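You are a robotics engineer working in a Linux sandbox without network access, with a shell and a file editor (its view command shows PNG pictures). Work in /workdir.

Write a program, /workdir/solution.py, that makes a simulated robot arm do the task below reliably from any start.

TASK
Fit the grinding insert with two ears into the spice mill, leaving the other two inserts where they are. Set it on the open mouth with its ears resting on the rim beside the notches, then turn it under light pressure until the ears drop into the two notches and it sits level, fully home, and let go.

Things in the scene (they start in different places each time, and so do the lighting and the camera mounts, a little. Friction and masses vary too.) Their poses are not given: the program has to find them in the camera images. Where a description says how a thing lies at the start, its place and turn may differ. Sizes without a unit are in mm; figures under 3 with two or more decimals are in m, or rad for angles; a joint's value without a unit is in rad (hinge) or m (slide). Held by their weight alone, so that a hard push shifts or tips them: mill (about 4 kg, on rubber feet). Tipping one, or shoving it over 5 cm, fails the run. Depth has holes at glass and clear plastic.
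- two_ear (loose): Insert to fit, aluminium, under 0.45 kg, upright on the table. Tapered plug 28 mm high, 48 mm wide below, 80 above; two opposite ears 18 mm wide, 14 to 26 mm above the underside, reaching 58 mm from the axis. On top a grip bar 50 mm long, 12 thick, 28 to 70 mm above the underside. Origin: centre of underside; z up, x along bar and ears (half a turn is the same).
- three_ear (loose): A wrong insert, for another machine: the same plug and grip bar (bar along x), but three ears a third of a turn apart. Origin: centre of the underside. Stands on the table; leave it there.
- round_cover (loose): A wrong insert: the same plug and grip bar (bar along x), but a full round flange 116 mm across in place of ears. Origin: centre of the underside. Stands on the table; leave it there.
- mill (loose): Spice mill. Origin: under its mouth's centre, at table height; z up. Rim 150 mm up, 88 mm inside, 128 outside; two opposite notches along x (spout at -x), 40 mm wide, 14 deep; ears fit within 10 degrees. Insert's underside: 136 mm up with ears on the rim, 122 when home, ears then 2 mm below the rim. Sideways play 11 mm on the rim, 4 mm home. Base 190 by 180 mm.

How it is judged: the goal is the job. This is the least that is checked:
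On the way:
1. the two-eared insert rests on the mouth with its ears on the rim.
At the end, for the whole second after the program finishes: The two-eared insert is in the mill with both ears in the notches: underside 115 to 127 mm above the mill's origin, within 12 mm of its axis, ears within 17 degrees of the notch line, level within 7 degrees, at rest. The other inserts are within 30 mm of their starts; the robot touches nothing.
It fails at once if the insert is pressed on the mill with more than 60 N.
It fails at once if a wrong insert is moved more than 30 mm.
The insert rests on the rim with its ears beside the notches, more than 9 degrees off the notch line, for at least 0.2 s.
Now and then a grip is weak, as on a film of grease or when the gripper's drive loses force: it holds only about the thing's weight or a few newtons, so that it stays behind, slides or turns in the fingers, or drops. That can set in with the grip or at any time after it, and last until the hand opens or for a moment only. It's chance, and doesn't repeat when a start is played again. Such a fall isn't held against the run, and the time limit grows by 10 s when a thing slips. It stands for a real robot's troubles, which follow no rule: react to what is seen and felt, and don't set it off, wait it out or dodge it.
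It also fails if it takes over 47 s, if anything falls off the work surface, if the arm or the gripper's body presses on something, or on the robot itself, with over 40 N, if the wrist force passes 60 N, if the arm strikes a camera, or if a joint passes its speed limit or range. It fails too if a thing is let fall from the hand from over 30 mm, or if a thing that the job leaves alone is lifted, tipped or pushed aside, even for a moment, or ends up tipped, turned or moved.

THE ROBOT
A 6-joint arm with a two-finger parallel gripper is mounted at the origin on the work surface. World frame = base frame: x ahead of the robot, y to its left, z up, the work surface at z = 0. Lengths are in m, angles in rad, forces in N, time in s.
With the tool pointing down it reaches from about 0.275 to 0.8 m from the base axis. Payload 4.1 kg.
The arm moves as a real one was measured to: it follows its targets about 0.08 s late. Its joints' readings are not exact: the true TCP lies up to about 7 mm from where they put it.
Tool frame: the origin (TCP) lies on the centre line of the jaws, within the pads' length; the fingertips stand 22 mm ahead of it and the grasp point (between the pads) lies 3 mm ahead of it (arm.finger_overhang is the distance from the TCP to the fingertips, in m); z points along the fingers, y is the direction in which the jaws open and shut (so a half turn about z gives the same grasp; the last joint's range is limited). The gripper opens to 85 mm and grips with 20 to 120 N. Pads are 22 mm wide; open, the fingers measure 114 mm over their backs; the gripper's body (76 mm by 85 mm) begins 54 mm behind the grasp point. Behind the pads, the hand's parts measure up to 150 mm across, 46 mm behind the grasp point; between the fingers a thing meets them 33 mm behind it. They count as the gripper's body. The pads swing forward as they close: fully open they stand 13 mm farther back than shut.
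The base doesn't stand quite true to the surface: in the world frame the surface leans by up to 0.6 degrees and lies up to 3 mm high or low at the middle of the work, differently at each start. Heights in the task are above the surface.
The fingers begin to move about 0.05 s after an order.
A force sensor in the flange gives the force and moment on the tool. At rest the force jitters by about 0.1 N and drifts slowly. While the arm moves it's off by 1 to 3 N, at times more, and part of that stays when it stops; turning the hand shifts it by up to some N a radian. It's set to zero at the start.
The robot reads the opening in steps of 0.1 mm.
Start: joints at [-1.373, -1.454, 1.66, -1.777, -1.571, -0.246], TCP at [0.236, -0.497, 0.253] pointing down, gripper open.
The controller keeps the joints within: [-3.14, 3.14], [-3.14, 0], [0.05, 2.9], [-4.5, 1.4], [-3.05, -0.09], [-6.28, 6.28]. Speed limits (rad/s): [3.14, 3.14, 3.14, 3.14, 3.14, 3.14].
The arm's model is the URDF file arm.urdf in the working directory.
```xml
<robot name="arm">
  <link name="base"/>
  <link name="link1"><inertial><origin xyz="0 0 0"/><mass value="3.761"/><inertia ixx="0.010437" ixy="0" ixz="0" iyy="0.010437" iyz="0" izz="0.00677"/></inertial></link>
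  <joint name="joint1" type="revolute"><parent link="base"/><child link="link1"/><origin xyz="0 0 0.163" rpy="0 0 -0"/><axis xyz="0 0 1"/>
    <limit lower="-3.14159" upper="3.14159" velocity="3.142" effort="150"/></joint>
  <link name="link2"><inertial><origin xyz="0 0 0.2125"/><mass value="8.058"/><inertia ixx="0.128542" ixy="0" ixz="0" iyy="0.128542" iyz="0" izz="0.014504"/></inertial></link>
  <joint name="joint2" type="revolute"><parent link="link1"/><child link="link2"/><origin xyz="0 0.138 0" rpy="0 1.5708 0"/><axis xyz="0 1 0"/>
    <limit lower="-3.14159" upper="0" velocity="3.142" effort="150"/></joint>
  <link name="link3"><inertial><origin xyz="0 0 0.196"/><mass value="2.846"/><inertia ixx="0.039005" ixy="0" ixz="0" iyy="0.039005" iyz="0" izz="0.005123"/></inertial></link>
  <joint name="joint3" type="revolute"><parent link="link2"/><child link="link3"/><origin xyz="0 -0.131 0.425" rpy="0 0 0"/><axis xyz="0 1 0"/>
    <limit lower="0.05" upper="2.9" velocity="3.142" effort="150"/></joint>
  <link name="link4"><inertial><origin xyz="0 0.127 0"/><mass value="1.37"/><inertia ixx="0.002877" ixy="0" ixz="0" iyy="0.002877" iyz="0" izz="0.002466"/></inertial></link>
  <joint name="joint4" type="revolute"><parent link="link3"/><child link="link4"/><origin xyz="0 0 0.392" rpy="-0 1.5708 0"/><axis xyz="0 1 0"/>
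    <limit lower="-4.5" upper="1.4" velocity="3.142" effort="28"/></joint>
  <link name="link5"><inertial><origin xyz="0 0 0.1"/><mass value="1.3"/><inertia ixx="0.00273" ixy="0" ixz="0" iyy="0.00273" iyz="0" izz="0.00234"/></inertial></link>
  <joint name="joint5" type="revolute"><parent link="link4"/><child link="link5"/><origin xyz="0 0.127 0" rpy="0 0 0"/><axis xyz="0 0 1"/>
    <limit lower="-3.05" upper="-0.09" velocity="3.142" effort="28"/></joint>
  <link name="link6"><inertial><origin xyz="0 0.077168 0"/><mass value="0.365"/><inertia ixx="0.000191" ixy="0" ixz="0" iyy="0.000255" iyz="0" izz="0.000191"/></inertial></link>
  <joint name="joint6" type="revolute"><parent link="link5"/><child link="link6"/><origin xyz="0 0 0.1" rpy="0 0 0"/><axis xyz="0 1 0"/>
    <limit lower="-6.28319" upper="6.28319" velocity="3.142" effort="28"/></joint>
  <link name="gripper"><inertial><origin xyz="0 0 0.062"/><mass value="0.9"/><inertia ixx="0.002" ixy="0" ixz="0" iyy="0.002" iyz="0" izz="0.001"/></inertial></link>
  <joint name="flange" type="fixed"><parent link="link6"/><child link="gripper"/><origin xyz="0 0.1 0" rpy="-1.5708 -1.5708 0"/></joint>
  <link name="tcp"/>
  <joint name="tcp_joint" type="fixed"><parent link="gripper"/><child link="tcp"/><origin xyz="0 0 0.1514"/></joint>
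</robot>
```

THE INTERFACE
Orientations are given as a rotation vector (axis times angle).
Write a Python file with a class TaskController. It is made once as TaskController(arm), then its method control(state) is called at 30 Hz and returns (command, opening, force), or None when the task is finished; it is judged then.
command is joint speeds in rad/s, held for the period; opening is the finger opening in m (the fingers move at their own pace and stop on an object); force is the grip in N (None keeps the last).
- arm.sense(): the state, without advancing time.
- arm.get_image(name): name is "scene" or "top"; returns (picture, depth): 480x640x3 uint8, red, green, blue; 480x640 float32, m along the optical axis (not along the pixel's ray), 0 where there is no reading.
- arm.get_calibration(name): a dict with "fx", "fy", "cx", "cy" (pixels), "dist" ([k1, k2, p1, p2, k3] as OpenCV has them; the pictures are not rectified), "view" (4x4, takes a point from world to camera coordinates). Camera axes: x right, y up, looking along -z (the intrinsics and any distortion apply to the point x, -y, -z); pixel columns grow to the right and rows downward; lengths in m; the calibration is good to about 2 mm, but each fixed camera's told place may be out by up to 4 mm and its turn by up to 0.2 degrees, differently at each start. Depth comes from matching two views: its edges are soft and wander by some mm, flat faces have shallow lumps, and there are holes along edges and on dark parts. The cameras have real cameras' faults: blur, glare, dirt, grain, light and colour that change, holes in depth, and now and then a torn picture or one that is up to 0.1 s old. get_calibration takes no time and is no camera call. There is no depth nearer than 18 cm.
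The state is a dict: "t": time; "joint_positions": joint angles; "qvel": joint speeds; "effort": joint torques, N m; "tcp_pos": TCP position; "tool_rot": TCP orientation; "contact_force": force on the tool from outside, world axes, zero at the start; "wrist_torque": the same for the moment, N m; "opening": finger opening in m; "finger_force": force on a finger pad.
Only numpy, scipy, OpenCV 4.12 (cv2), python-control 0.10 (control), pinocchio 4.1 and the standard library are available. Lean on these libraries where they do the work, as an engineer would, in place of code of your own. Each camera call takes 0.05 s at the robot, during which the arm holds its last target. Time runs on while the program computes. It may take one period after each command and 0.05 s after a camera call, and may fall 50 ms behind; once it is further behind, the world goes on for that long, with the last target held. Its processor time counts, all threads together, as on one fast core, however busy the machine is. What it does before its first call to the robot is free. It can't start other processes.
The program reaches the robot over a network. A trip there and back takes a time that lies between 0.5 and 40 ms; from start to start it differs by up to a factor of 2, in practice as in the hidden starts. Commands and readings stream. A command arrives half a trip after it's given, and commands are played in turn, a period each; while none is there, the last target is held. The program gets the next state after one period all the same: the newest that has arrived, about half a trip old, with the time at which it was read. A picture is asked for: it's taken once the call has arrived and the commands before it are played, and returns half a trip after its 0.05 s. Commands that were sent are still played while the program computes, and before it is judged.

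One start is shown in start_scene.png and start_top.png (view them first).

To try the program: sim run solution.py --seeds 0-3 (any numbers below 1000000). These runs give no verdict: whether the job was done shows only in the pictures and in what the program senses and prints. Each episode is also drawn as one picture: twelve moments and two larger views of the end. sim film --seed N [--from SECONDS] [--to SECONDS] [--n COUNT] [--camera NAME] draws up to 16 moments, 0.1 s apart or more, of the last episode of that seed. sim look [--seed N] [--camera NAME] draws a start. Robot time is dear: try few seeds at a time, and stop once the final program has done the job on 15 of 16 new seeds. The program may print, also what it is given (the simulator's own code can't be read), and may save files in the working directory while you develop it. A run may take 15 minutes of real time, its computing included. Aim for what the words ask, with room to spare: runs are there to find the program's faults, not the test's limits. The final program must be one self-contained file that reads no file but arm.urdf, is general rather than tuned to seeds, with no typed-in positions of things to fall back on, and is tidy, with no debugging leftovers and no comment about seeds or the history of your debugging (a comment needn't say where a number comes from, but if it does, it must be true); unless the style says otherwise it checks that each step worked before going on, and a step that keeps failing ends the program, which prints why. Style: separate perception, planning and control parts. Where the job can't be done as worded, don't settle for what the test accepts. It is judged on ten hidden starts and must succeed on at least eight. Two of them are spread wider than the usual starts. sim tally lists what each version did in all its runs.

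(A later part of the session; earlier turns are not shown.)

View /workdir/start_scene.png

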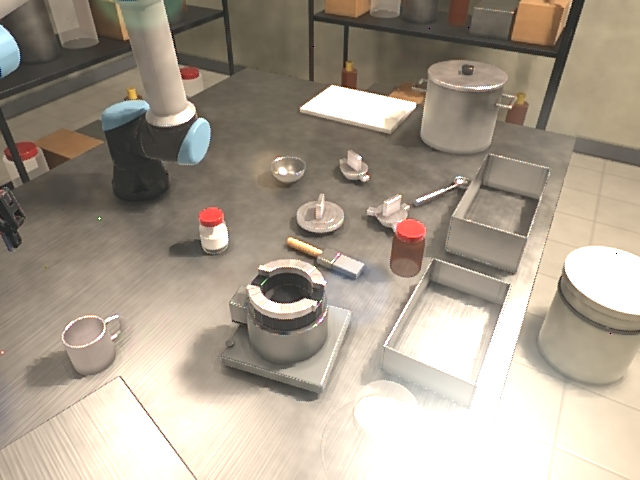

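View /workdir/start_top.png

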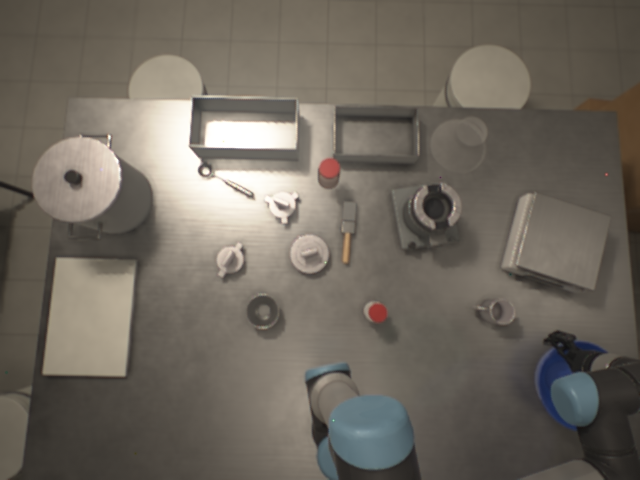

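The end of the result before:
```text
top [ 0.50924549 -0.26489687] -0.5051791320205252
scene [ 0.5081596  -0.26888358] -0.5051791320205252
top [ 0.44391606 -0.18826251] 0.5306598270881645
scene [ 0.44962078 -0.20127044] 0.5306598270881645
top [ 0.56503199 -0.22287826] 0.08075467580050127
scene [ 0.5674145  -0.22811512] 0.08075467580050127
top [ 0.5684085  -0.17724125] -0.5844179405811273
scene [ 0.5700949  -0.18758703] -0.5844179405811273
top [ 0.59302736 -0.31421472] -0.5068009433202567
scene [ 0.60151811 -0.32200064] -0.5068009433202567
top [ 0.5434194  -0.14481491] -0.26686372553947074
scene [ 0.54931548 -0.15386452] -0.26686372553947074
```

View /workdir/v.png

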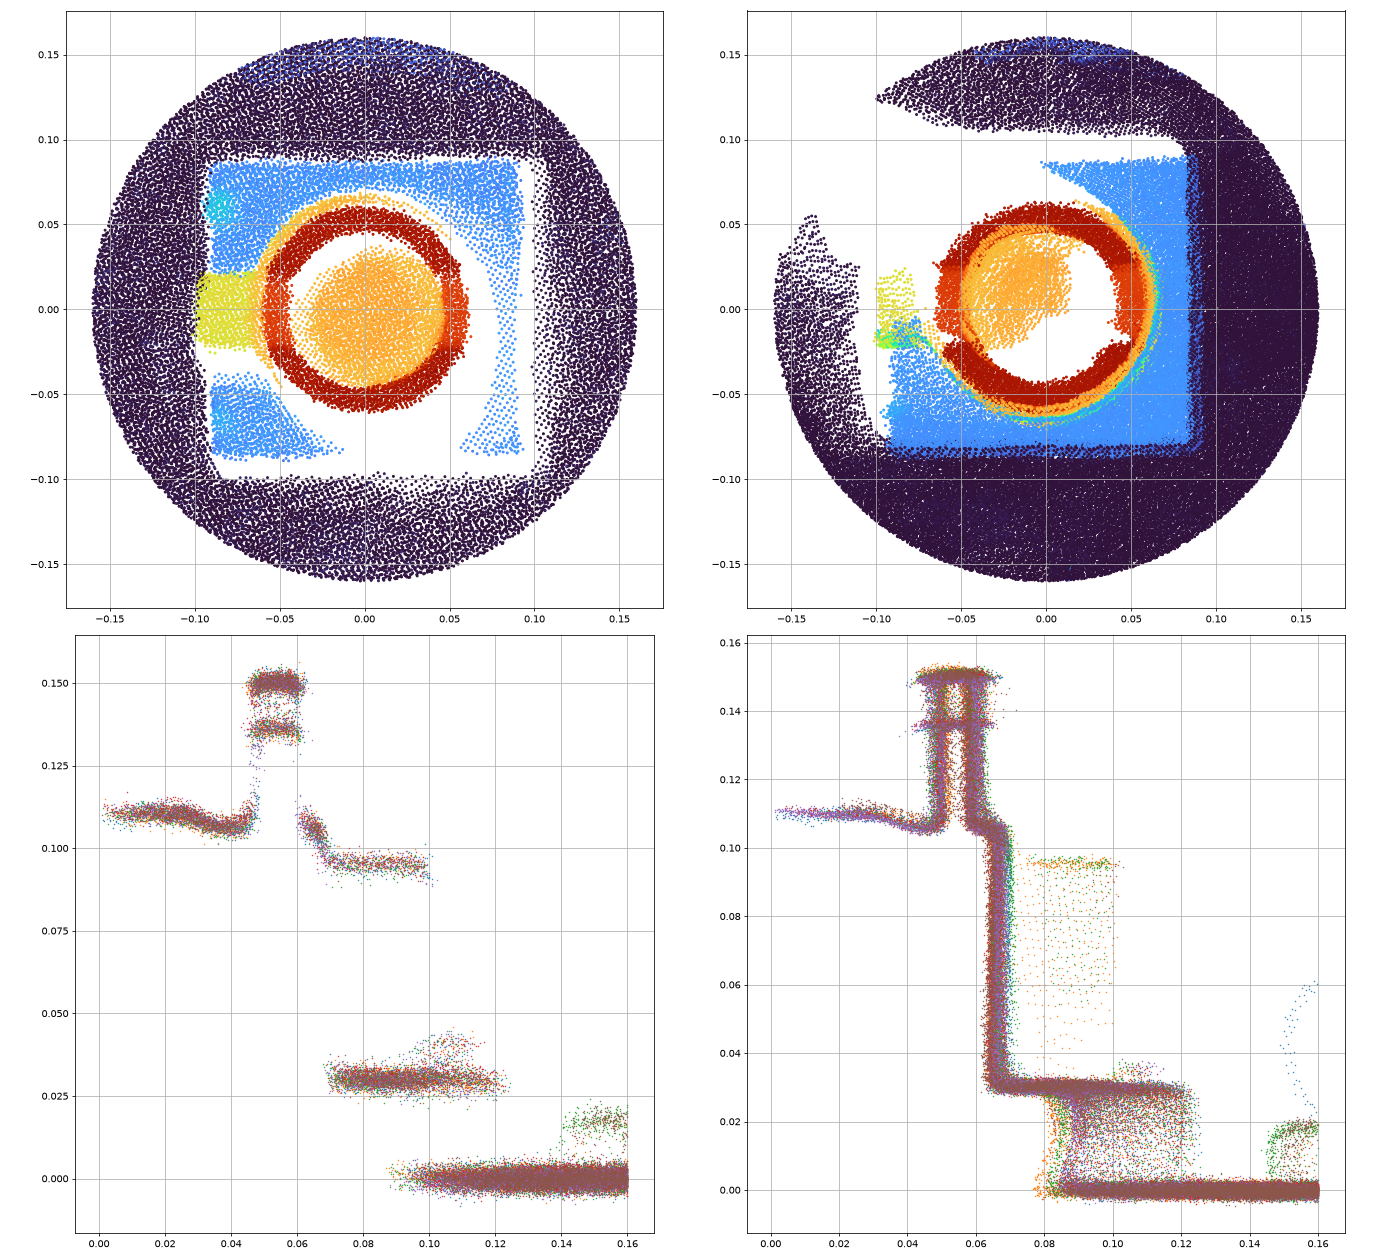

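```bash
cd /workdir; cat > p_head.py <<'E'
"""Fit the two-eared grinding insert into the spice mill.

Perception  fits rendered depth models of the inserts and the mill to the cameras' depth.
Planning    turns the poses found into tool poses and timed paths.
Control     streams those paths to the joints and does the force-guided moves.
Task        orders the steps, checks each one and repeats what did not work.

Lengths are in m, angles in rad, forces in N. Poses are pinocchio SE3 objects.
"""
from collections import deque
from dataclasses import dataclass

import cv2
import numpy as np
import pinocchio as pin
from scipy.optimize import least_squares
from scipy.spatial.transform import Rotation

cv2.setNumThreads(1)

DT = 1 / 30
UP = np.array([0.0, 0.0, 1.0])

# Heights above the insert's underside.
PLUG_TOP = 0.028
BAR_TOP = 0.070
BAR_THICKNESS = 0.012
# Heights above the mill's origin.
RIM_TOP = 0.150
ON_RIM = 0.136
HOME = 0.122


class StepFailed(Exception):
    """A step did not work; the message says why."""


def upright(position, yaw):
    return pin.SE3(pin.rpy.rpyToMatrix(0.0, 0.0, yaw), np.array(position, float))


def displaced(pose, shift=(0, 0, 0), turn=(0, 0, 0)):
    """The pose shifted along, and turned on the spot about, the world's axes."""
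    return pin.SE3(pin.exp3(np.array(turn, float)) @ pose.rotation, pose.translation + shift)


def yaw_of(pose):
    return np.arctan2(pose.rotation[1, 0], pose.rotation[0, 0])


def tilt_of(pose):
    return np.arccos(np.clip(pose.rotation[2, 2], -1, 1))


def wrap_half_turn(angle):
    return (angle + np.pi / 2) % np.pi - np.pi / 2


E
cat > p_perc.py <<'E'
# ------------------------------------------------------------------------------ Perception

class Convex:
    """A convex solid, as the half-spaces normals @ x <= offsets."""

    def __init__(self, normals, offsets):
        self.normals = np.array(normals, np.float32)
        self.offsets = np.array(offsets, np.float32)

    @classmethod
    def box(cls, x, y, z, yaw=0.0):
        axes = pin.rpy.rpyToMatrix(0.0, 0.0, yaw).T
        low, high = np.array([x, y, z]).T
        return cls(np.r_[axes, -axes], np.r_[high, -low])

    @classmethod
    def frustum(cls, radii, z, sides=20):
        angle = np.arange(sides) * 2 * np.pi / sides
        slope = (radii[1] - radii[0]) / (z[1] - z[0])
        walls = np.c_[np.cos(angle), np.sin(angle), np.full(sides, -slope)]
        offsets = np.full(sides, radii[0] - slope * z[0])
        return cls(np.r_[walls, [UP, -UP]], np.r_[offsets, z[1], -z[0]])

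    def span(self, origin, rays):
        """The depths at which the rays (3 x n) enter and leave; a miss leaves before it enters."""
        along = self.normals @ rays
        with np.errstate(divide="ignore", invalid="ignore"):
            depth = (self.offsets - self.normals @ origin)[:, None] / along
        side = np.copysign(np.float32(np.inf), along)
        return np.minimum(depth, -side).max(0), np.maximum(depth, -side).min(0)


@dataclass
class Shape:
    """A union of convex parts, less the convex cuts, all within radius and height."""
    parts: list
    radius: float
    height: float
    cuts: tuple = ()

    def cast(self, pose, origin, rays):
        """The depth of the first hit along each ray, inf for a miss."""
        origin = pose.actInv(origin).astype(np.float32)
        rays = pose.rotation.T.astype(np.float32) @ rays
        cuts = [cut.span(origin, rays) for cut in self.cuts]
        nearest = np.inf
        for part in self.parts:
            enter, leave = part.span(origin, rays)
            for start, end in cuts * 2:
                enter = np.where((start <= enter) & (enter < end), end, enter)
            nearest = np.minimum(nearest, np.where(enter < leave, enter, np.inf))
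        return nearest


def insert_shape(ear_angles=(), flange=False):
    parts = [Convex.frustum((0.024, 0.040), (0, PLUG_TOP)),
             Convex.box((-0.025, 0.025), (-BAR_THICKNESS / 2, BAR_THICKNESS / 2), (PLUG_TOP, BAR_TOP))]
    parts += [Convex.box((0, 0.058), (-0.009, 0.009), (0.014, 0.026), np.radians(a)) for a in ear_angles]
    if flange:
        parts.append(Convex.frustum((0.058, 0.058), (0.014, 0.026)))
    return Shape(parts, radius=0.060, height=BAR_TOP)


BARE_INSERT = insert_shape()
TWO_EAR = insert_shape((0, 180))
WRONG_INSERTS = [insert_shape((0, 120, 240)), insert_shape((60, 180, 300)), insert_shape(flange=True)]
# The base's height, the body, the spout and the mouth's floor were measured in depth pictures.
MILL = Shape(
    parts=[Convex.box((-0.095, 0.095), (-0.090, 0.090), (0, 0.030)),
           Convex.frustum((0.070, 0.070), (0, 0.106)),
           Convex.box((-0.102, 0), (-0.025, 0.025), (0.050, 0.095)),
           Convex.frustum((0.064, 0.064), (0, RIM_TOP))],
    cuts=(Convex.frustum((0.044, 0.044), (0.108, 0.2)),
          Convex.box((-0.1, 0.1), (-0.020, 0.020), (ON_RIM, 0.2))),
    radius=0.105, height=RIM_TOP)


class Camera:
    """A fixed depth camera, and the table's plane as this camera sees it."""

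    REACH = (0.27, 0.85)

    def __init__(self, arm, name):
        self.arm, self.name = arm, name
        calibration = arm.get_calibration(name)
        self.matrix = np.array([[calibration["fx"], 0, calibration["cx"]],
                                [0, calibration["fy"], calibration["cy"]], [0, 0, 1]])
        self.distortion = np.array(calibration["dist"], float)
        self.view = pin.SE3(np.diag([1.0, -1, -1, 1]) @ calibration["view"])
        self.origin = self.view.inverse().translation
        pixels = np.mgrid[:480, :640][::-1].reshape(2, -1).T.astype(np.float32)
        normalised = cv2.undistortPoints(pixels[:, None], self.matrix, self.distortion).reshape(480, 640, 2)
        self.rays = (np.dstack([normalised, np.ones((480, 640))]) @ self.view.rotation).astype(np.float32)
        self.plane = None
        self.table_depth = None

    def depth(self, frames):
        """The median of several depth pictures, which fills holes and outvotes torn ones; nan for none."""
        stack = np.array([self.arm.get_image(self.name)[1] for _ in range(frames)])
        stack[stack <= 0] = np.nan
        stack.sort(axis=0)
        count = np.isfinite(stack).sum(0, keepdims=True)
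        middle = np.take_along_axis(stack, np.r_[np.maximum(count - 1, 0) // 2, count // 2], 0)
        return middle.mean(0)

    def points(self, depth):
        return self.origin.astype(np.float32) + self.rays * depth[..., None]

    def within_reach(self, points):
        distance = np.hypot(points[..., 0], points[..., 1])
        return (distance > self.REACH[0]) & (distance < self.REACH[1]) & (points[..., 0] > 0)

    def fit_table(self, depth):
        points = self.points(depth)[::4, ::4]
        points = points[self.within_reach(points) & (abs(points[..., 2]) < 0.03)]
        if len(points) < 500:
            raise StepFailed(f"the {self.name} camera does not see the table")
        basis = np.c_[points[:, :2], np.ones(len(points))]
        self.plane = np.array([0, 0, np.median(points[:, 2])])
        for band in (0.012, 0.006, 0.004):
            near = abs(basis @ self.plane - points[:, 2]) < band
            self.plane = np.linalg.lstsq(basis[near], points[near, 2], rcond=None)[0]
        normal = np.r_[-self.plane[:2], 1]
        self.table_depth = ((self.plane[2] - normal @ self.origin) / (self.rays @ normal)).astype(np.float32)

    def on_table(self, xy, yaw):
        return upright([*xy, self.plane @ [*xy, 1]], yaw)

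    def heights(self, points):
        return points[..., 2] - points[..., 0] * self.plane[0] - points[..., 1] * self.plane[1] - self.plane[2]

    def window(self, shape, pose, margin):
        """The part of the picture that holds the shape with a margin around it."""
        angle = np.linspace(0, 2 * np.pi, 12, endpoint=False)
        ring = (shape.radius + margin) * np.c_[np.cos(angle), np.sin(angle)]
        hull = np.array([self.view.act(pose.act(np.r_[xy, z]))
                         for xy in ring for z in (-margin / 2, shape.height + margin / 2)])
        pixels = cv2.projectPoints(hull, np.zeros(3), np.zeros(3), self.matrix, self.distortion)[0][:, 0]
        low = np.clip(pixels.min(0), 0, (640, 480)).astype(int)
        high = np.clip(pixels.max(0), 0, (640, 480)).astype(int)
        if min(high - low) < 10:
            raise StepFailed(f"the place looked for is outside the {self.name} camera's view")
        return np.s_[low[1]:high[1], low[0]:high[0]]


class DepthFit:
    """Compares a shape, rendered before a background, with a window of a depth picture."""

    BLUR = 1.1        # px, the softness of the cameras' depth edges
    NOISE = 0.005     # depth misfit beyond which a pixel counts less and less
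    LEVER = 0.05      # scales turns to lengths
    STEP = 0.001      # for differences; finer steps are lost in the pixel grid

    def __init__(self, camera, depth, background, window, oversample=1):
        self.origin = camera.origin
        self.measured = depth[window]
        self.size = self.measured.shape[::-1]
        self.oversample = oversample
        background = np.where(np.isfinite(background[window]), background[window], camera.table_depth[window])
        self.background = self.enlarged(background)
        self.rays = np.ascontiguousarray(self.enlarged(camera.rays[window]).reshape(-1, 3).T)
        self.used = np.isfinite(self.measured)

    def enlarged(self, image):
        return cv2.resize(image, None, fx=self.oversample, fy=self.oversample)

    def render(self, shape, pose):
        depth = shape.cast(pose, self.origin, self.rays).reshape(self.background.shape)
        depth = cv2.resize(np.minimum(depth, self.background), self.size, interpolation=cv2.INTER_AREA)
        return cv2.GaussianBlur(depth, (0, 0), self.BLUR)

    def residual(self, shape, pose):
        """Misfit per pixel, saturating so that things outside the model weigh little."""
        error = (self.render(shape, pose) - self.measured)[self.used].astype(float) / self.NOISE
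        return np.sign(error) * np.sqrt(np.log1p(error ** 2))

    def cost(self, shape, pose):
        return np.sum(self.residual(shape, pose) ** 2)

    def agreement(self, shape, pose):
        """The share of the shape's pixels whose measured depth bears it out."""
        rendered = self.render(shape, pose)
        front = cv2.resize(self.background, self.size, interpolation=cv2.INTER_AREA) - rendered > 0.01
        front &= self.used
        return np.sum(abs(rendered - self.measured)[front] < 0.01) / max(front.sum(), 50)

    def refine(self, shape, pose, free, rounds=8):
        """The best pose near the given one; free picks from x, y, z and the turns about them."""
        axes = np.eye(6)[free]

        def pose_at(x):
            move = x @ axes
            return displaced(pose, move[:3], move[3:] / self.LEVER)

        def residual(x):
            return self.residual(shape, pose_at(x))

        def jacobian(x):
            return np.array([residual(x + step) - residual(x - step)
                             for step in self.STEP * np.eye(len(free))]).T / (2 * self.STEP)

        result = least_squares(residual, np.zeros(len(free)), jacobian, x_scale=0.005,
                               max_nfev=rounds, ftol=2e-3)
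        return pose_at(result.x)


SLIDING = [0, 1, 5]
LEVEL = [0, 1, 2, 5]
FREE = [0, 1, 2, 3, 4, 5]


def blobs(mask, min_area):
    """The pixel indices of each connected patch of the mask."""
    count, labels, stats, _ = cv2.connectedComponentsWithStats(mask.astype(np.uint8))
    for label in range(1, count):
        left, top, width, height, area = stats[label]
        if area >= min_area:
            rows, columns = np.nonzero(labels[top:top + height, left:left + width] == label)
            yield rows + top, columns + left


def find_mill(camera, depth):
    """The mill's pose, from a ring at the rim's height and the spout beside it."""
    points = camera.points(depth)
    heights = camera.heights(points)
    found = []
    for blob in blobs((abs(heights - RIM_TOP + 0.005) < 0.017) & camera.within_reach(points), 150):
        centre, radius = cv2.minEnclosingCircle(points[blob][:, :2] * 1000)
        if abs(radius / 1000 - 0.064) > 0.015:
            continue
        centre = np.array(centre) / 1000
        window = camera.window(MILL, camera.on_table(centre, 0), 0.01)
        offset = points[window][..., :2] - centre
        spout = (abs(np.linalg.norm(offset, axis=2) - 0.090) < 0.012) & (abs(heights[window] - 0.095) < 0.006)
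        if not spout.any():
            continue
        counts, edges = np.histogram(np.arctan2(*-offset[spout].T[::-1]), 36, (-np.pi, np.pi))
        peak = np.argmax(counts + np.roll(counts, 1) + np.roll(counts, -1))
        fit = DepthFit(camera, depth, camera.table_depth, window)
        pose = fit.refine(MILL, camera.on_table(centre, edges[peak:peak + 2].mean()), SLIDING)
        found.append((fit.agreement(MILL, pose), pose))
    agreement, pose = max(found, key=lambda item: item[0], default=(0, None))
    if agreement < 0.6:
        raise StepFailed("the mill is not found")
    return pose


def find_standing_insert(camera, depth):
    """The pose of the two-eared insert on the table, told from the others by its outline."""
    points = camera.points(depth)
    heights = camera.heights(points)
    found = []
    for blob in blobs((heights > 0.050) & camera.within_reach(points), 15):
        bar = points[blob][:, :2]
        variances, axes = np.linalg.eigh(np.cov(bar.T))
        if np.percentile(heights[blob], 90) > BAR_TOP + 0.012 or not 0.008 < np.sqrt(variances[1]) < 0.022:
            continue
        pose = camera.on_table(bar.mean(0), np.arctan2(axes[1, 1], axes[0, 1]))
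        fit = DepthFit(camera, depth, camera.table_depth, camera.window(TWO_EAR, pose, 0.012), oversample=2)
        pose = fit.refine(BARE_INSERT, pose, SLIDING, rounds=4)
        lead = min(fit.cost(shape, pose) for shape in WRONG_INSERTS) - fit.cost(TWO_EAR, pose)
        if lead > 0 and fit.agreement(TWO_EAR, pose) > 0.7:
            found.append((lead, fit, pose))
    if not found:
        raise StepFailed("no two-eared insert is found standing on the table")
    _, fit, pose = max(found, key=lambda item: item[0])
    return fit.refine(TWO_EAR, pose, SLIDING)


E
cat > t1.py <<'E'
import os; os.environ['OMP_NUM_THREADS']='1'; os.environ['OPENBLAS_NUM_THREADS']='1'
exec(open('p_head.py').read()+open('p_perc.py').read())
import pickle,glob,time
import matplotlib; matplotlib.use('Agg'); import matplotlib.pyplot as plt
class Fake:
    def __init__(s,d): s.d=d; s.i=0
    def get_calibration(s,n): return s.d['cal'][n]
    def get_image(s,n): s.i+=1; return s.d['im'][n][s.i%4]
def ps(p): return np.r_[p.translation*1000,np.degrees(yaw_of(p))].round(1)
fig,ax=plt.subplots(6,6,figsize=(20,20))
for i,f in enumerate(sorted(glob.glob('data/c_*'))):
    a=Fake(pickle.load(open(f,'rb'))); top=Camera(a,'top'); sc=Camera(a,'scene')
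    t=time.time(); D=top.depth(4); top.fit_table(D); t1=time.time(); m=find_mill(top,D); t2=time.time(); p=find_standing_insert(top,D); t3=time.time()
    S=sc.depth(4); sc.fit_table(S); g=sc.on_table(m.translation[:2],yaw_of(m))
    fs=DepthFit(sc,S,sc.table_depth,sc.window(MILL,g,.01)); t4=time.time(); ms=fs.refine(MILL,g,SLIDING,12); t5=time.time()
    print(ps(m),ps(ms)-ps(m),ps(p),np.diff([t,t1,t2,t3,t4,t5]).round(2))
    fm=DepthFit(top,D,top.table_depth,top.window(MILL,m,.01)); fi=DepthFit(top,D,top.table_depth,top.window(TWO_EAR,p,.012),2)
    print('  ',[round(fi.cost(s,p)) for s in [TWO_EAR]+WRONG_INSERTS])
    for j,(F,s,q) in enumerate(((fm,MILL,m),(fs,MILL,ms),(fi,TWO_EAR,p))):
        ax[i,2*j].imshow(F.measured); ax[i,2*j+1].imshow(F.render(s,q)-F.measured,vmin=-.02,vmax=.02,cmap='RdBu')
        cs=[]
        for b in(.7,.9,1.1,1.3,1.6): F.BLUR=b; cs.append(round(F.cost(s,q)))
        del F.BLUR
        print('  ',round(F.agreement(s,q),2),cs)
plt.tight_layout(); plt.savefig('v.png',dpi=70)
E
python3 t1.py
```

View /workdir/v.png

```text
[ 510.7 -267.5   -3.2  -29.1] [-5.7  3.4 -1.2  0.4] [556.5 402.8   1.5 168.6] [0.03 0.05 0.1  0.02 0.14]
   [526, 892, 871, 2255]
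   0.9 [3112, 3117, 3262, 3521, 4061]
   0.94 [6983, 7066, 7275, 7630, 8314]
   0.99 [496, 497, 526, 578, 680]
[ 4.443e+02 -1.906e+02  4.000e-01  3.120e+01] [ 0.9 -4.8 -4.1 -0.4] [514.6 140.    0.8 137.5] [0.02 0.06 0.06 0.02 0.09]
   [436, 732, 806, 2117]
   0.91 [2455, 2445, 2595, 2875, 3457]
   0.94 [7588, 7694, 7945, 8349, 9152]
   0.99 [409, 406, 436, 492, 604]
[ 5.666e+02 -2.254e+02  1.000e-01  5.300e+00] [-0.8  2.5 -4.5  0.5] [5.745e+02 1.923e+02 4.000e-01 6.130e+01] [0.02 0.06 0.06 0.02 0.1 ]
   [567, 941, 895, 2246]
   0.92 [2379, 2384, 2526, 2793, 3372]
   0.93 [12309, 12434, 12612, 12854, 13414]
   0.99 [525, 528, 567, 632, 753]
[ 570.5 -179.    -0.6  -33.1] [-4.2 -3.2  9.  -0.3] [578.9 338.9   2.9 144.4] [0.02 0.05 0.07 0.02 0.15]
   [543, 939, 877, 2223]
   0.9 [2506, 2506, 2673, 2969, 3561]
   0.94 [7006, 7083, 7279, 7580, 8176]
   0.98 [538, 527, 543, 579, 659]
[ 594.7 -317.2    1.   -29. ] [ 3.1 -0.9  7.9 -0.1] [ 5.675e+02  1.015e+02  2.000e-01 -1.675e+02] [0.02 0.07 0.06 0.02 0.13]
   [674, 1026, 987, 2273]
   0.9 [2687, 2730, 2906, 3200, 3761]
   0.94 [6209, 6278, 6463, 6746, 7353]
   0.97 [667, 654, 674, 721, 819]
[ 545.4 -146.    -4.3  -14.6] [ 0.4 -1.   1.2  0. ] [ 4.986e+02  3.201e+02 -1.000e-01 -1.760e+02] [0.02 0.06 0.07 0.02 0.05]
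   [487, 836, 872, 2255]
   0.89 [2539, 2560, 2721, 3002, 3580]
   0.92 [10625, 10789, 11037, 11331, 11896]
   0.98 [459, 458, 487, 541, 646]
```

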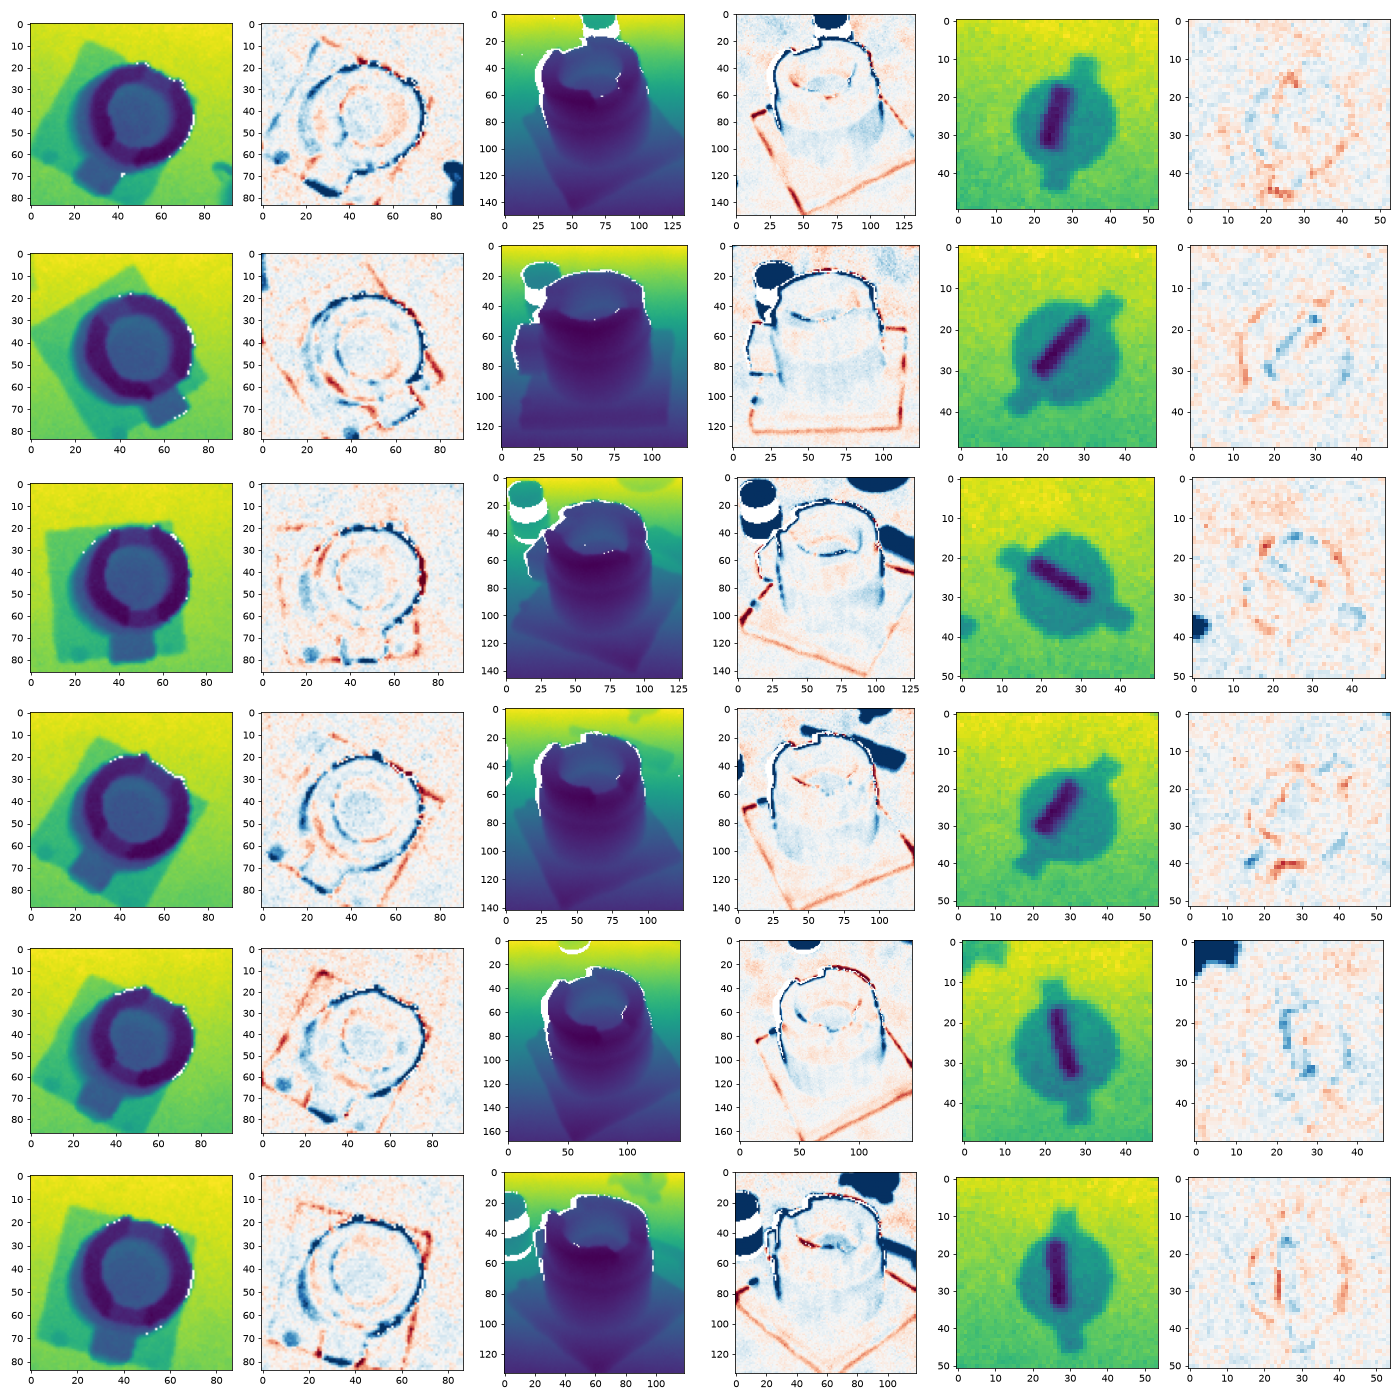

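```bash
cd /workdir; python3 - <<'E'
s=open('p_perc.py').read()
s=s.replace("BLUR = 1.1 ","BLUR = 0.8 ").replace("(0.070, 0.070)","(0.071, 0.071)").replace("(-0.102, 0)","(-0.105, 0)")
s+='''def find_mill_again(camera, depth, mill):
    """The mill's pose as a second camera sees it, which differs by the cameras' errors."""
    guess = camera.on_table(mill.translation[:2], yaw_of(mill))
    fit = DepthFit(camera, depth, camera.table_depth, camera.window(MILL, guess, 0.01))
    pose = fit.refine(MILL, guess, SLIDING, rounds=12)
    if fit.agreement(MILL, pose) < 0.6:
        raise StepFailed(f"the {camera.name} camera does not find the mill")
    return pose


def track_insert(camera, depth, background, guesses):
    """The insert's full pose near one of the guesses, or None if it is not there."""
    window = camera.window(TWO_EAR, guesses[0], 0.025)
    fit = DepthFit(camera, depth, background, window)
    pose = min(guesses, key=lambda guess: fit.cost(TWO_EAR, guess))
    pose = fit.refine(TWO_EAR, fit.refine(TWO_EAR, pose, LEVEL), FREE)
    return pose if fit.agreement(TWO_EAR, pose) > 0.5 else None


class Perception:
    """Gives poses in the top camera's version of the world frame.

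    The top camera searches the table. The scene camera, which can see under the hand, measures
    the insert against the mill, so that its own calibration error cancels.
    """

    def __init__(self, arm):
        self.top, self.scene = Camera(arm, "top"), Camera(arm, "scene")
        self.mill = None
        self.scene_to_top = None
        self.scene_background = None

    def survey(self):
        """Finds the mill and returns the insert's pose. The arm must be clear of the work."""
        depth = self.top.depth(7)
        self.top.fit_table(depth)
        self.mill = find_mill(self.top, depth)
        insert = find_standing_insert(self.top, depth)
        self.scene_background = self.scene.depth(5)
        self.scene.fit_table(self.scene_background)
        self.scene_to_top = self.mill * find_mill_again(self.scene, self.scene_background, self.mill).inverse()
        return insert

    def insert_at_mill(self, guesses):
        """The pose of the insert on or above the mill, or None."""
        guesses = [self.scene_to_top.actInv(guess) for guess in guesses]
        pose = track_insert(self.scene, self.scene.depth(5), self.scene_background, guesses)
        return None if pose is None else self.scene_to_top * pose


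'''
open('p_perc.py','w').write(s)
E
cat > p_ctl.py <<'E'
# -------------------------------------------------------------------------------- Planning
# The "hand" frame is the tool frame turned over, so that it is upright like the insert it holds.

TOOL_TO_HAND = pin.SE3(np.diag([1.0, -1, -1]), np.zeros(3))
GRIP_HEIGHT = 0.060       # TCP above the insert's underside; the fingertips clear the plug by 10 mm
CARRY_HEIGHT = 0.195      # insert's underside above the table, clear of the rim even if it sags
HOVER_HEIGHT = 0.170      # insert's underside above the mill's origin, for the look before setting down
SET_DOWN_TURN = np.radians(32)
IN_HAND = upright([0, 0, -GRIP_HEIGHT], 0)


def azimuth_of(pose):
    return np.arctan2(pose.translation[1], pose.translation[0])


def wrist_travel(hand, target):
    """How far the last joint turns between two poses, if half a turn counts for nothing."""
    return wrap_half_turn(yaw_of(target) - azimuth_of(target) - yaw_of(hand) + azimuth_of(hand))


def nearest_twin(hand, target):
    """The target or its half-turned twin, whichever the wrist reaches sooner."""
    yaw = yaw_of(hand) + azimuth_of(target) - azimuth_of(hand) + wrist_travel(hand, target)
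    return target if np.cos(yaw - yaw_of(target)) > 0 else target * upright([0, 0, 0], np.pi)


def at_height(pose, z):
    return displaced(pose, UP * (z - pose.translation[2]))


def plan_grasp(hand, insert):
    return nearest_twin(hand, insert * IN_HAND.inverse())


def plan_hover(hand, mill):
    """The insert's pose above the mouth, with its ears beside the notches."""
    options = [mill * upright([0, 0, HOVER_HEIGHT], side * SET_DOWN_TURN) for side in (-1, 1)]
    return nearest_twin(hand, min(options, key=lambda pose: abs(wrist_travel(hand, pose))))


def plan_path(poses, speed, acceleration):
    """One pose per period through the given ones, swinging around the base.

    Each leg is a minimum-jerk move. It starts before the last has ended, which rounds the corners.
    """
    angles = Rotation.from_matrix([pose.rotation for pose in poses]).as_euler("ZYX")
    azimuth = np.array([azimuth_of(pose) for pose in poses])
    angles[:, 0] = np.unwrap(angles[:, 0] - azimuth)
    position = np.array([pose.translation for pose in poses])
    knots = np.c_[np.hypot(*position[:, :2].T), azimuth, position[:, 2], angles]
    legs = np.diff(knots, axis=0)
    radius = np.maximum(knots[1:, 0], knots[:-1, 0])
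    length = np.linalg.norm([legs[:, 0], legs[:, 1] * radius, legs[:, 2]], axis=0)
    length = np.maximum(length, 0.3 * np.linalg.norm(legs[:, 3:], axis=1))
    durations = np.maximum(1.875 * length / speed, np.sqrt(5.8 * length / acceleration)).clip(2 * DT)
    overlaps = 0.35 * np.minimum(durations[1:], durations[:-1])
    starts = np.r_[0, np.cumsum(durations[:-1] - overlaps)]
    for time in np.arange(DT, starts[-1] + durations[-1] + DT, DT):
        s = np.clip((time - starts) / durations, 0, 1)
        r, a, z, turn, pitch, roll = knots[0] + (s ** 3 * (10 - 15 * s + 6 * s ** 2)) @ legs
        yield pin.SE3(pin.rpy.rpyToMatrix(roll, pitch, turn + a), np.array([r * np.cos(a), r * np.sin(a), z]))


# --------------------------------------------------------------------------------- Control
# Moves are generators that yield one command per period.

class Robot:
    """Streams hand poses to the joints and keeps the latest readings."""

    JOINT_SPEED = 2.5
    JOINT_MARGIN = 0.02
    GRIP = 100.0
    OPEN = 0.050
    MAX_FORCE = 35.0

    def __init__(self):
        self.model = pin.buildModelFromUrdf("arm.urdf")
        self.data = self.model.createData()
        self.tcp = self.model.getFrameId("tcp")
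        self.state = None
        self.joints = None            # the target that the commands so far add up to
        self.hand = None              # the hand's pose at that target
        self.opening = self.OPEN
        self.holding = False
        self.wrenches = deque(maxlen=5)
        self.zero = np.zeros(6)

    def update(self, state):
        self.state = state
        self.wrenches.append(np.r_[state["contact_force"], state["wrist_torque"]])
        if self.joints is None:
            self.joints = np.array(state["joint_positions"], float)
            self.hand = self.tool_at(self.joints) * TOOL_TO_HAND

    @property
    def force(self):
        return (self.wrenches[-1] - self.zero)[:3]

    @property
    def twist_torque(self):
        return (self.wrenches[-1] - self.zero)[5]

    def tool_at(self, joints):
        pin.framesForwardKinematics(self.model, self.data, joints)
        return self.data.oMf[self.tcp].copy()

    def solve(self, hand):
        joints, tool = self.joints, hand * TOOL_TO_HAND
        for _ in range(10):
            error = pin.log6(self.tool_at(joints).actInv(tool)).vector
            if np.linalg.norm(error) < 1e-6:
                if (np.all(joints > self.model.lowerPositionLimit + self.JOINT_MARGIN)
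                        and np.all(joints < self.model.upperPositionLimit - self.JOINT_MARGIN)):
                    return joints
                break
            jacobian = pin.computeFrameJacobian(self.model, self.data, joints, self.tcp)
            joints = joints + np.linalg.lstsq(jacobian, error, rcond=1e-3)[0]
        raise StepFailed("the pose is out of the arm's reach")

    def step(self, hand):
        """Goes to a nearby pose, in one period if the joints' speed allows."""
        change = self.solve(hand) - self.joints
        periods = max(1, int(np.ceil(abs(change).max() / (self.JOINT_SPEED * DT))))
        self.joints, self.hand = self.joints + change, hand
        for _ in range(periods):
            yield change / (periods * DT), self.opening, self.GRIP

    def pause(self, seconds):
        for _ in range(round(seconds / DT)):
            yield from self.step(self.hand)

    def tare(self):
        yield from self.pause(0.3)
        self.zero = np.mean(self.wrenches, axis=0)

    def move(self, *poses, speed=0.7, acceleration=2.0):
        for pose in plan_path([self.hand, *poses], speed, acceleration):
            yield from self.step(pose)

    def close(self):
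        self.opening = 0.0
        yield from self.pause(0.8)

    def release(self):
        self.opening = self.OPEN
        yield from self.pause(0.6)


class Seating:
    """Force-guided moves of the held insert, whose pose in the hand is known."""

    PRESS = 7.0
    SINK_SPEED = 0.008
    TURN_SPEED = np.radians(16)

    def __init__(self, robot, in_hand):
        self.robot, self.in_hand = robot, in_hand

    @property
    def insert(self):
        return self.robot.hand * self.in_hand

    def press(self, turn_speed=0.0):
        """One period of pressing down lightly, giving way to side loads and turning."""
        force = self.robot.force
        side_load = np.linalg.norm(force[:2])
        sideways = force[:2] / max(side_load, 1e-6) * np.clip(0.001 * (side_load - 2.5), 0, 0.008)
        vertical = np.clip(0.0007 * (force[2] - self.PRESS), -self.SINK_SPEED, 2 * self.SINK_SPEED)
        target = displaced(self.insert, np.r_[sideways, vertical] * DT, UP * turn_speed * DT)
        yield from self.robot.step(target * self.in_hand.inverse())

    def settle(self, seconds):
        steady = 0
        for _ in range(200):
            yield from self.press()
            steady = steady + DT if self.robot.force[2] > 0.6 * self.PRESS else 0
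            if steady > seconds:
                return

    def turn(self, angle):
        n = int(abs(angle) / self.TURN_SPEED / DT)
        for _ in range(n):
            yield from self.press(np.sign(angle) * self.TURN_SPEED)


def ps(p):
    return None if p is None else np.round(np.r_[p.translation*1000, np.degrees(pin.rpy.matrixToRpy(p.rotation))],1).tolist()


class TaskController:
    def __init__(self, arm):
        self.robot = Robot()
        self.eyes = Perception(arm)
        self.steps = self.run()

    def control(self, state):
        self.robot.update(state)
        return next(self.steps, None)

    def say(self, *a):
        print(f"{self.robot.state['t']:5.1f}", *a)

    def run(self):
        robot, eyes = self.robot, self.eyes
        insert = eyes.survey()
        mill = eyes.mill
        yield from robot.pause(DT)
        self.say('survey', ps(insert), ps(mill))
        grasp = plan_grasp(robot.hand, insert)
        high = mill.translation[2] + CARRY_HEIGHT + GRIP_HEIGHT
        yield from robot.move(at_height(grasp, high), displaced(grasp, UP*0.02))
        yield from robot.move(grasp, speed=0.04)
        yield from robot.tare()
        self.say('close')
        yield from robot.close()
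        hover = plan_hover(robot.hand, mill)
        hand = hover * IN_HAND.inverse()
        self.say('lift')
        yield from robot.move(at_height(grasp, high), at_height(hand, high), hand, speed=0.5, acceleration=1.2)
        yield from robot.pause(0.2)
        seen = eyes.insert_at_mill([displaced(hover, -UP*d) for d in (0, .008, .016, .024)])
        yield from robot.pause(DT)
        self.say('hover', ps(hover.actInv(seen)))
        seat = Seating(robot, robot.hand.actInv(seen))
        goal = at_height(hover, mill.translation[2] + ON_RIM + 0.006)
        seat.in_hand.rotation = np.eye(3)
        yield from robot.move(goal * seat.in_hand.inverse(), speed=0.04)
        yield from robot.tare()
        self.say('press')
        yield from seat.settle(0.6)
        self.say('rim', ps(mill.actInv(seat.insert)))
        yield from seat.turn(wrap_half_turn(yaw_of(mill) - yaw_of(seat.insert)))
        self.say('turned', ps(mill.actInv(seat.insert)))
        yield from seat.settle(0.4)
        self.say('home', ps(mill.actInv(seat.insert)))
        last = seat.insert
        yield from robot.release()
        yield from robot.move(displaced(robot.hand, UP*0.09), speed=0.3)
        seen = eyes.insert_at_mill([last])
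        self.say('final', ps(mill.actInv(seen)))
E
cat > p_dbg.py <<'E'

import pickle as _pk, time as _tm
_Base = TaskController
class TaskController(_Base):
    def __init__(self, arm):
        super().__init__(arm)
        self.log=[]; self.shots=[]; self.cal={n:arm.get_calibration(n) for n in('top','scene')}
        orig=Camera.depth; me=self
        def depth(cam,n):
            d=orig(cam,n); me.shots.append((cam.name,me.robot.state['t'],d,me.robot.hand.homogeneous)); return d
        Camera.depth=depth
    def control(self, st):
        c=None
        try:
            c=super().control(st)
        finally:
            r=self.robot
            self.log.append(dict(st,cmd=r.hand.translation.copy(),yaw=yaw_of(r.hand),qc=r.joints.copy(),zero=r.zero.copy()))
            if c is None:
                fn='data/r_%d.pkl'%(_tm.time_ns()//1000%10**10); _pk.dump(dict(log=self.log,shots=self.shots,cal=self.cal),open(fn,'wb')); print(fn)
        return c
E
cat > mk.sh <<'E'
cat p_head.py p_perc.py p_ctl.py > solution.py; cat solution.py p_dbg.py > dev.py
E
sh mk.sh; time sim run dev.py --seeds 0-2
```

```text
seed 0: ran (21.31 s, 0.43 s of it while the program computed)
  peaks (forces smoothed over 0.04 s; joint_speed as a share of its limit): {'wrist_N': 6.34, 'joint_speed': 0.34}
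  printed:
      1.0 survey [579.2, 338.9, 3.0, 0.0, -0.0, 143.9] [570.7, -179.3, -0.6, 0.0, 0.0, -33.1]
      5.8 close
      6.6 lift
     10.2 hover [0.7, 6.9, -0.0, 0.2, 1.9, -0.4]
     11.8 press
     13.7 rim [0.0, 0.0, 136.0, 0.0, 0.0, -32.0]
     15.7 turned [-1.2, -1.0, 132.5, 0.0, 0.0, -0.5]
     18.5 home [-5.4, -4.0, 121.7, 0.0, 0.0, -0.5]
     19.7 final [-1.2, -4.4, 121.5, -0.2, 0.6, 1.8]
    data/r_4297022897.pkl
seed 1: ran (18.19 s, 0.39 s of it while the program computed)
  peaks (forces smoothed over 0.04 s; joint_speed as a share of its limit): {'wrist_N': 7.54, 'joint_speed': 0.4}
  printed:
      1.0 survey [514.6, 140.0, 0.8, 0.0, -0.0, 137.9] [444.5, -190.8, 0.4, 0.0, -0.0, 31.0]
      4.8 close
      5.6 lift
      8.4 hover [2.0, -2.1, 0.6, 0.0, 0.0, -0.1]
     10.0 press
     11.5 rim [0.0, 0.0, 137.3, 0.0, 0.0, -148.0]
     13.5 turned [-0.3, 0.5, 135.5, 0.0, 0.0, -179.5]
     15.4 home [-0.6, 1.1, 128.4, 0.0, 0.0, -179.5]
     16.5 final [-0.3, 2.2, 122.6, -0.8, 0.2, -178.2]
    data/r_4295628248.pkl
seed 2: ran (21.97 s, 0.53 s of it while the program computed)
  peaks (forces smoothed over 0.04 s; joint_speed as a share of its limit): {'wrist_N': 5.89, 'joint_speed': 0.33}
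  printed:
      1.1 survey [556.9, 402.7, 1.6, 0.0, -0.0, 168.8] [510.8, -267.4, -3.3, 0.0, 0.0, -28.9]
      6.1 close
      6.9 lift
     11.2 hover [2.3, 6.2, 1.6, 0.0, 0.1, -0.3]
     13.0 press
     14.6 rim [0.0, 0.0, 136.8, 0.0, 0.0, -32.0]
     16.6 turned [-0.0, 0.0, 133.6, 0.0, 0.0, -0.5]
     19.1 home [-0.1, 0.1, 122.8, 0.0, 0.0, -0.5]
     20.3 final [0.7, -1.6, 122.5, 0.7, 1.5, 0.2]
    data/r_4294762502.pkl
seed 0 drawn, picture: /workdir/pics/film_9_0.png
seed 1 drawn, picture: /workdir/pics/film_9_1.png
seed 2 drawn, picture: /workdir/pics/film_9_2.png
3 run

real	0m31.649s
user	0m0.027s
sys	0m0.000s
```

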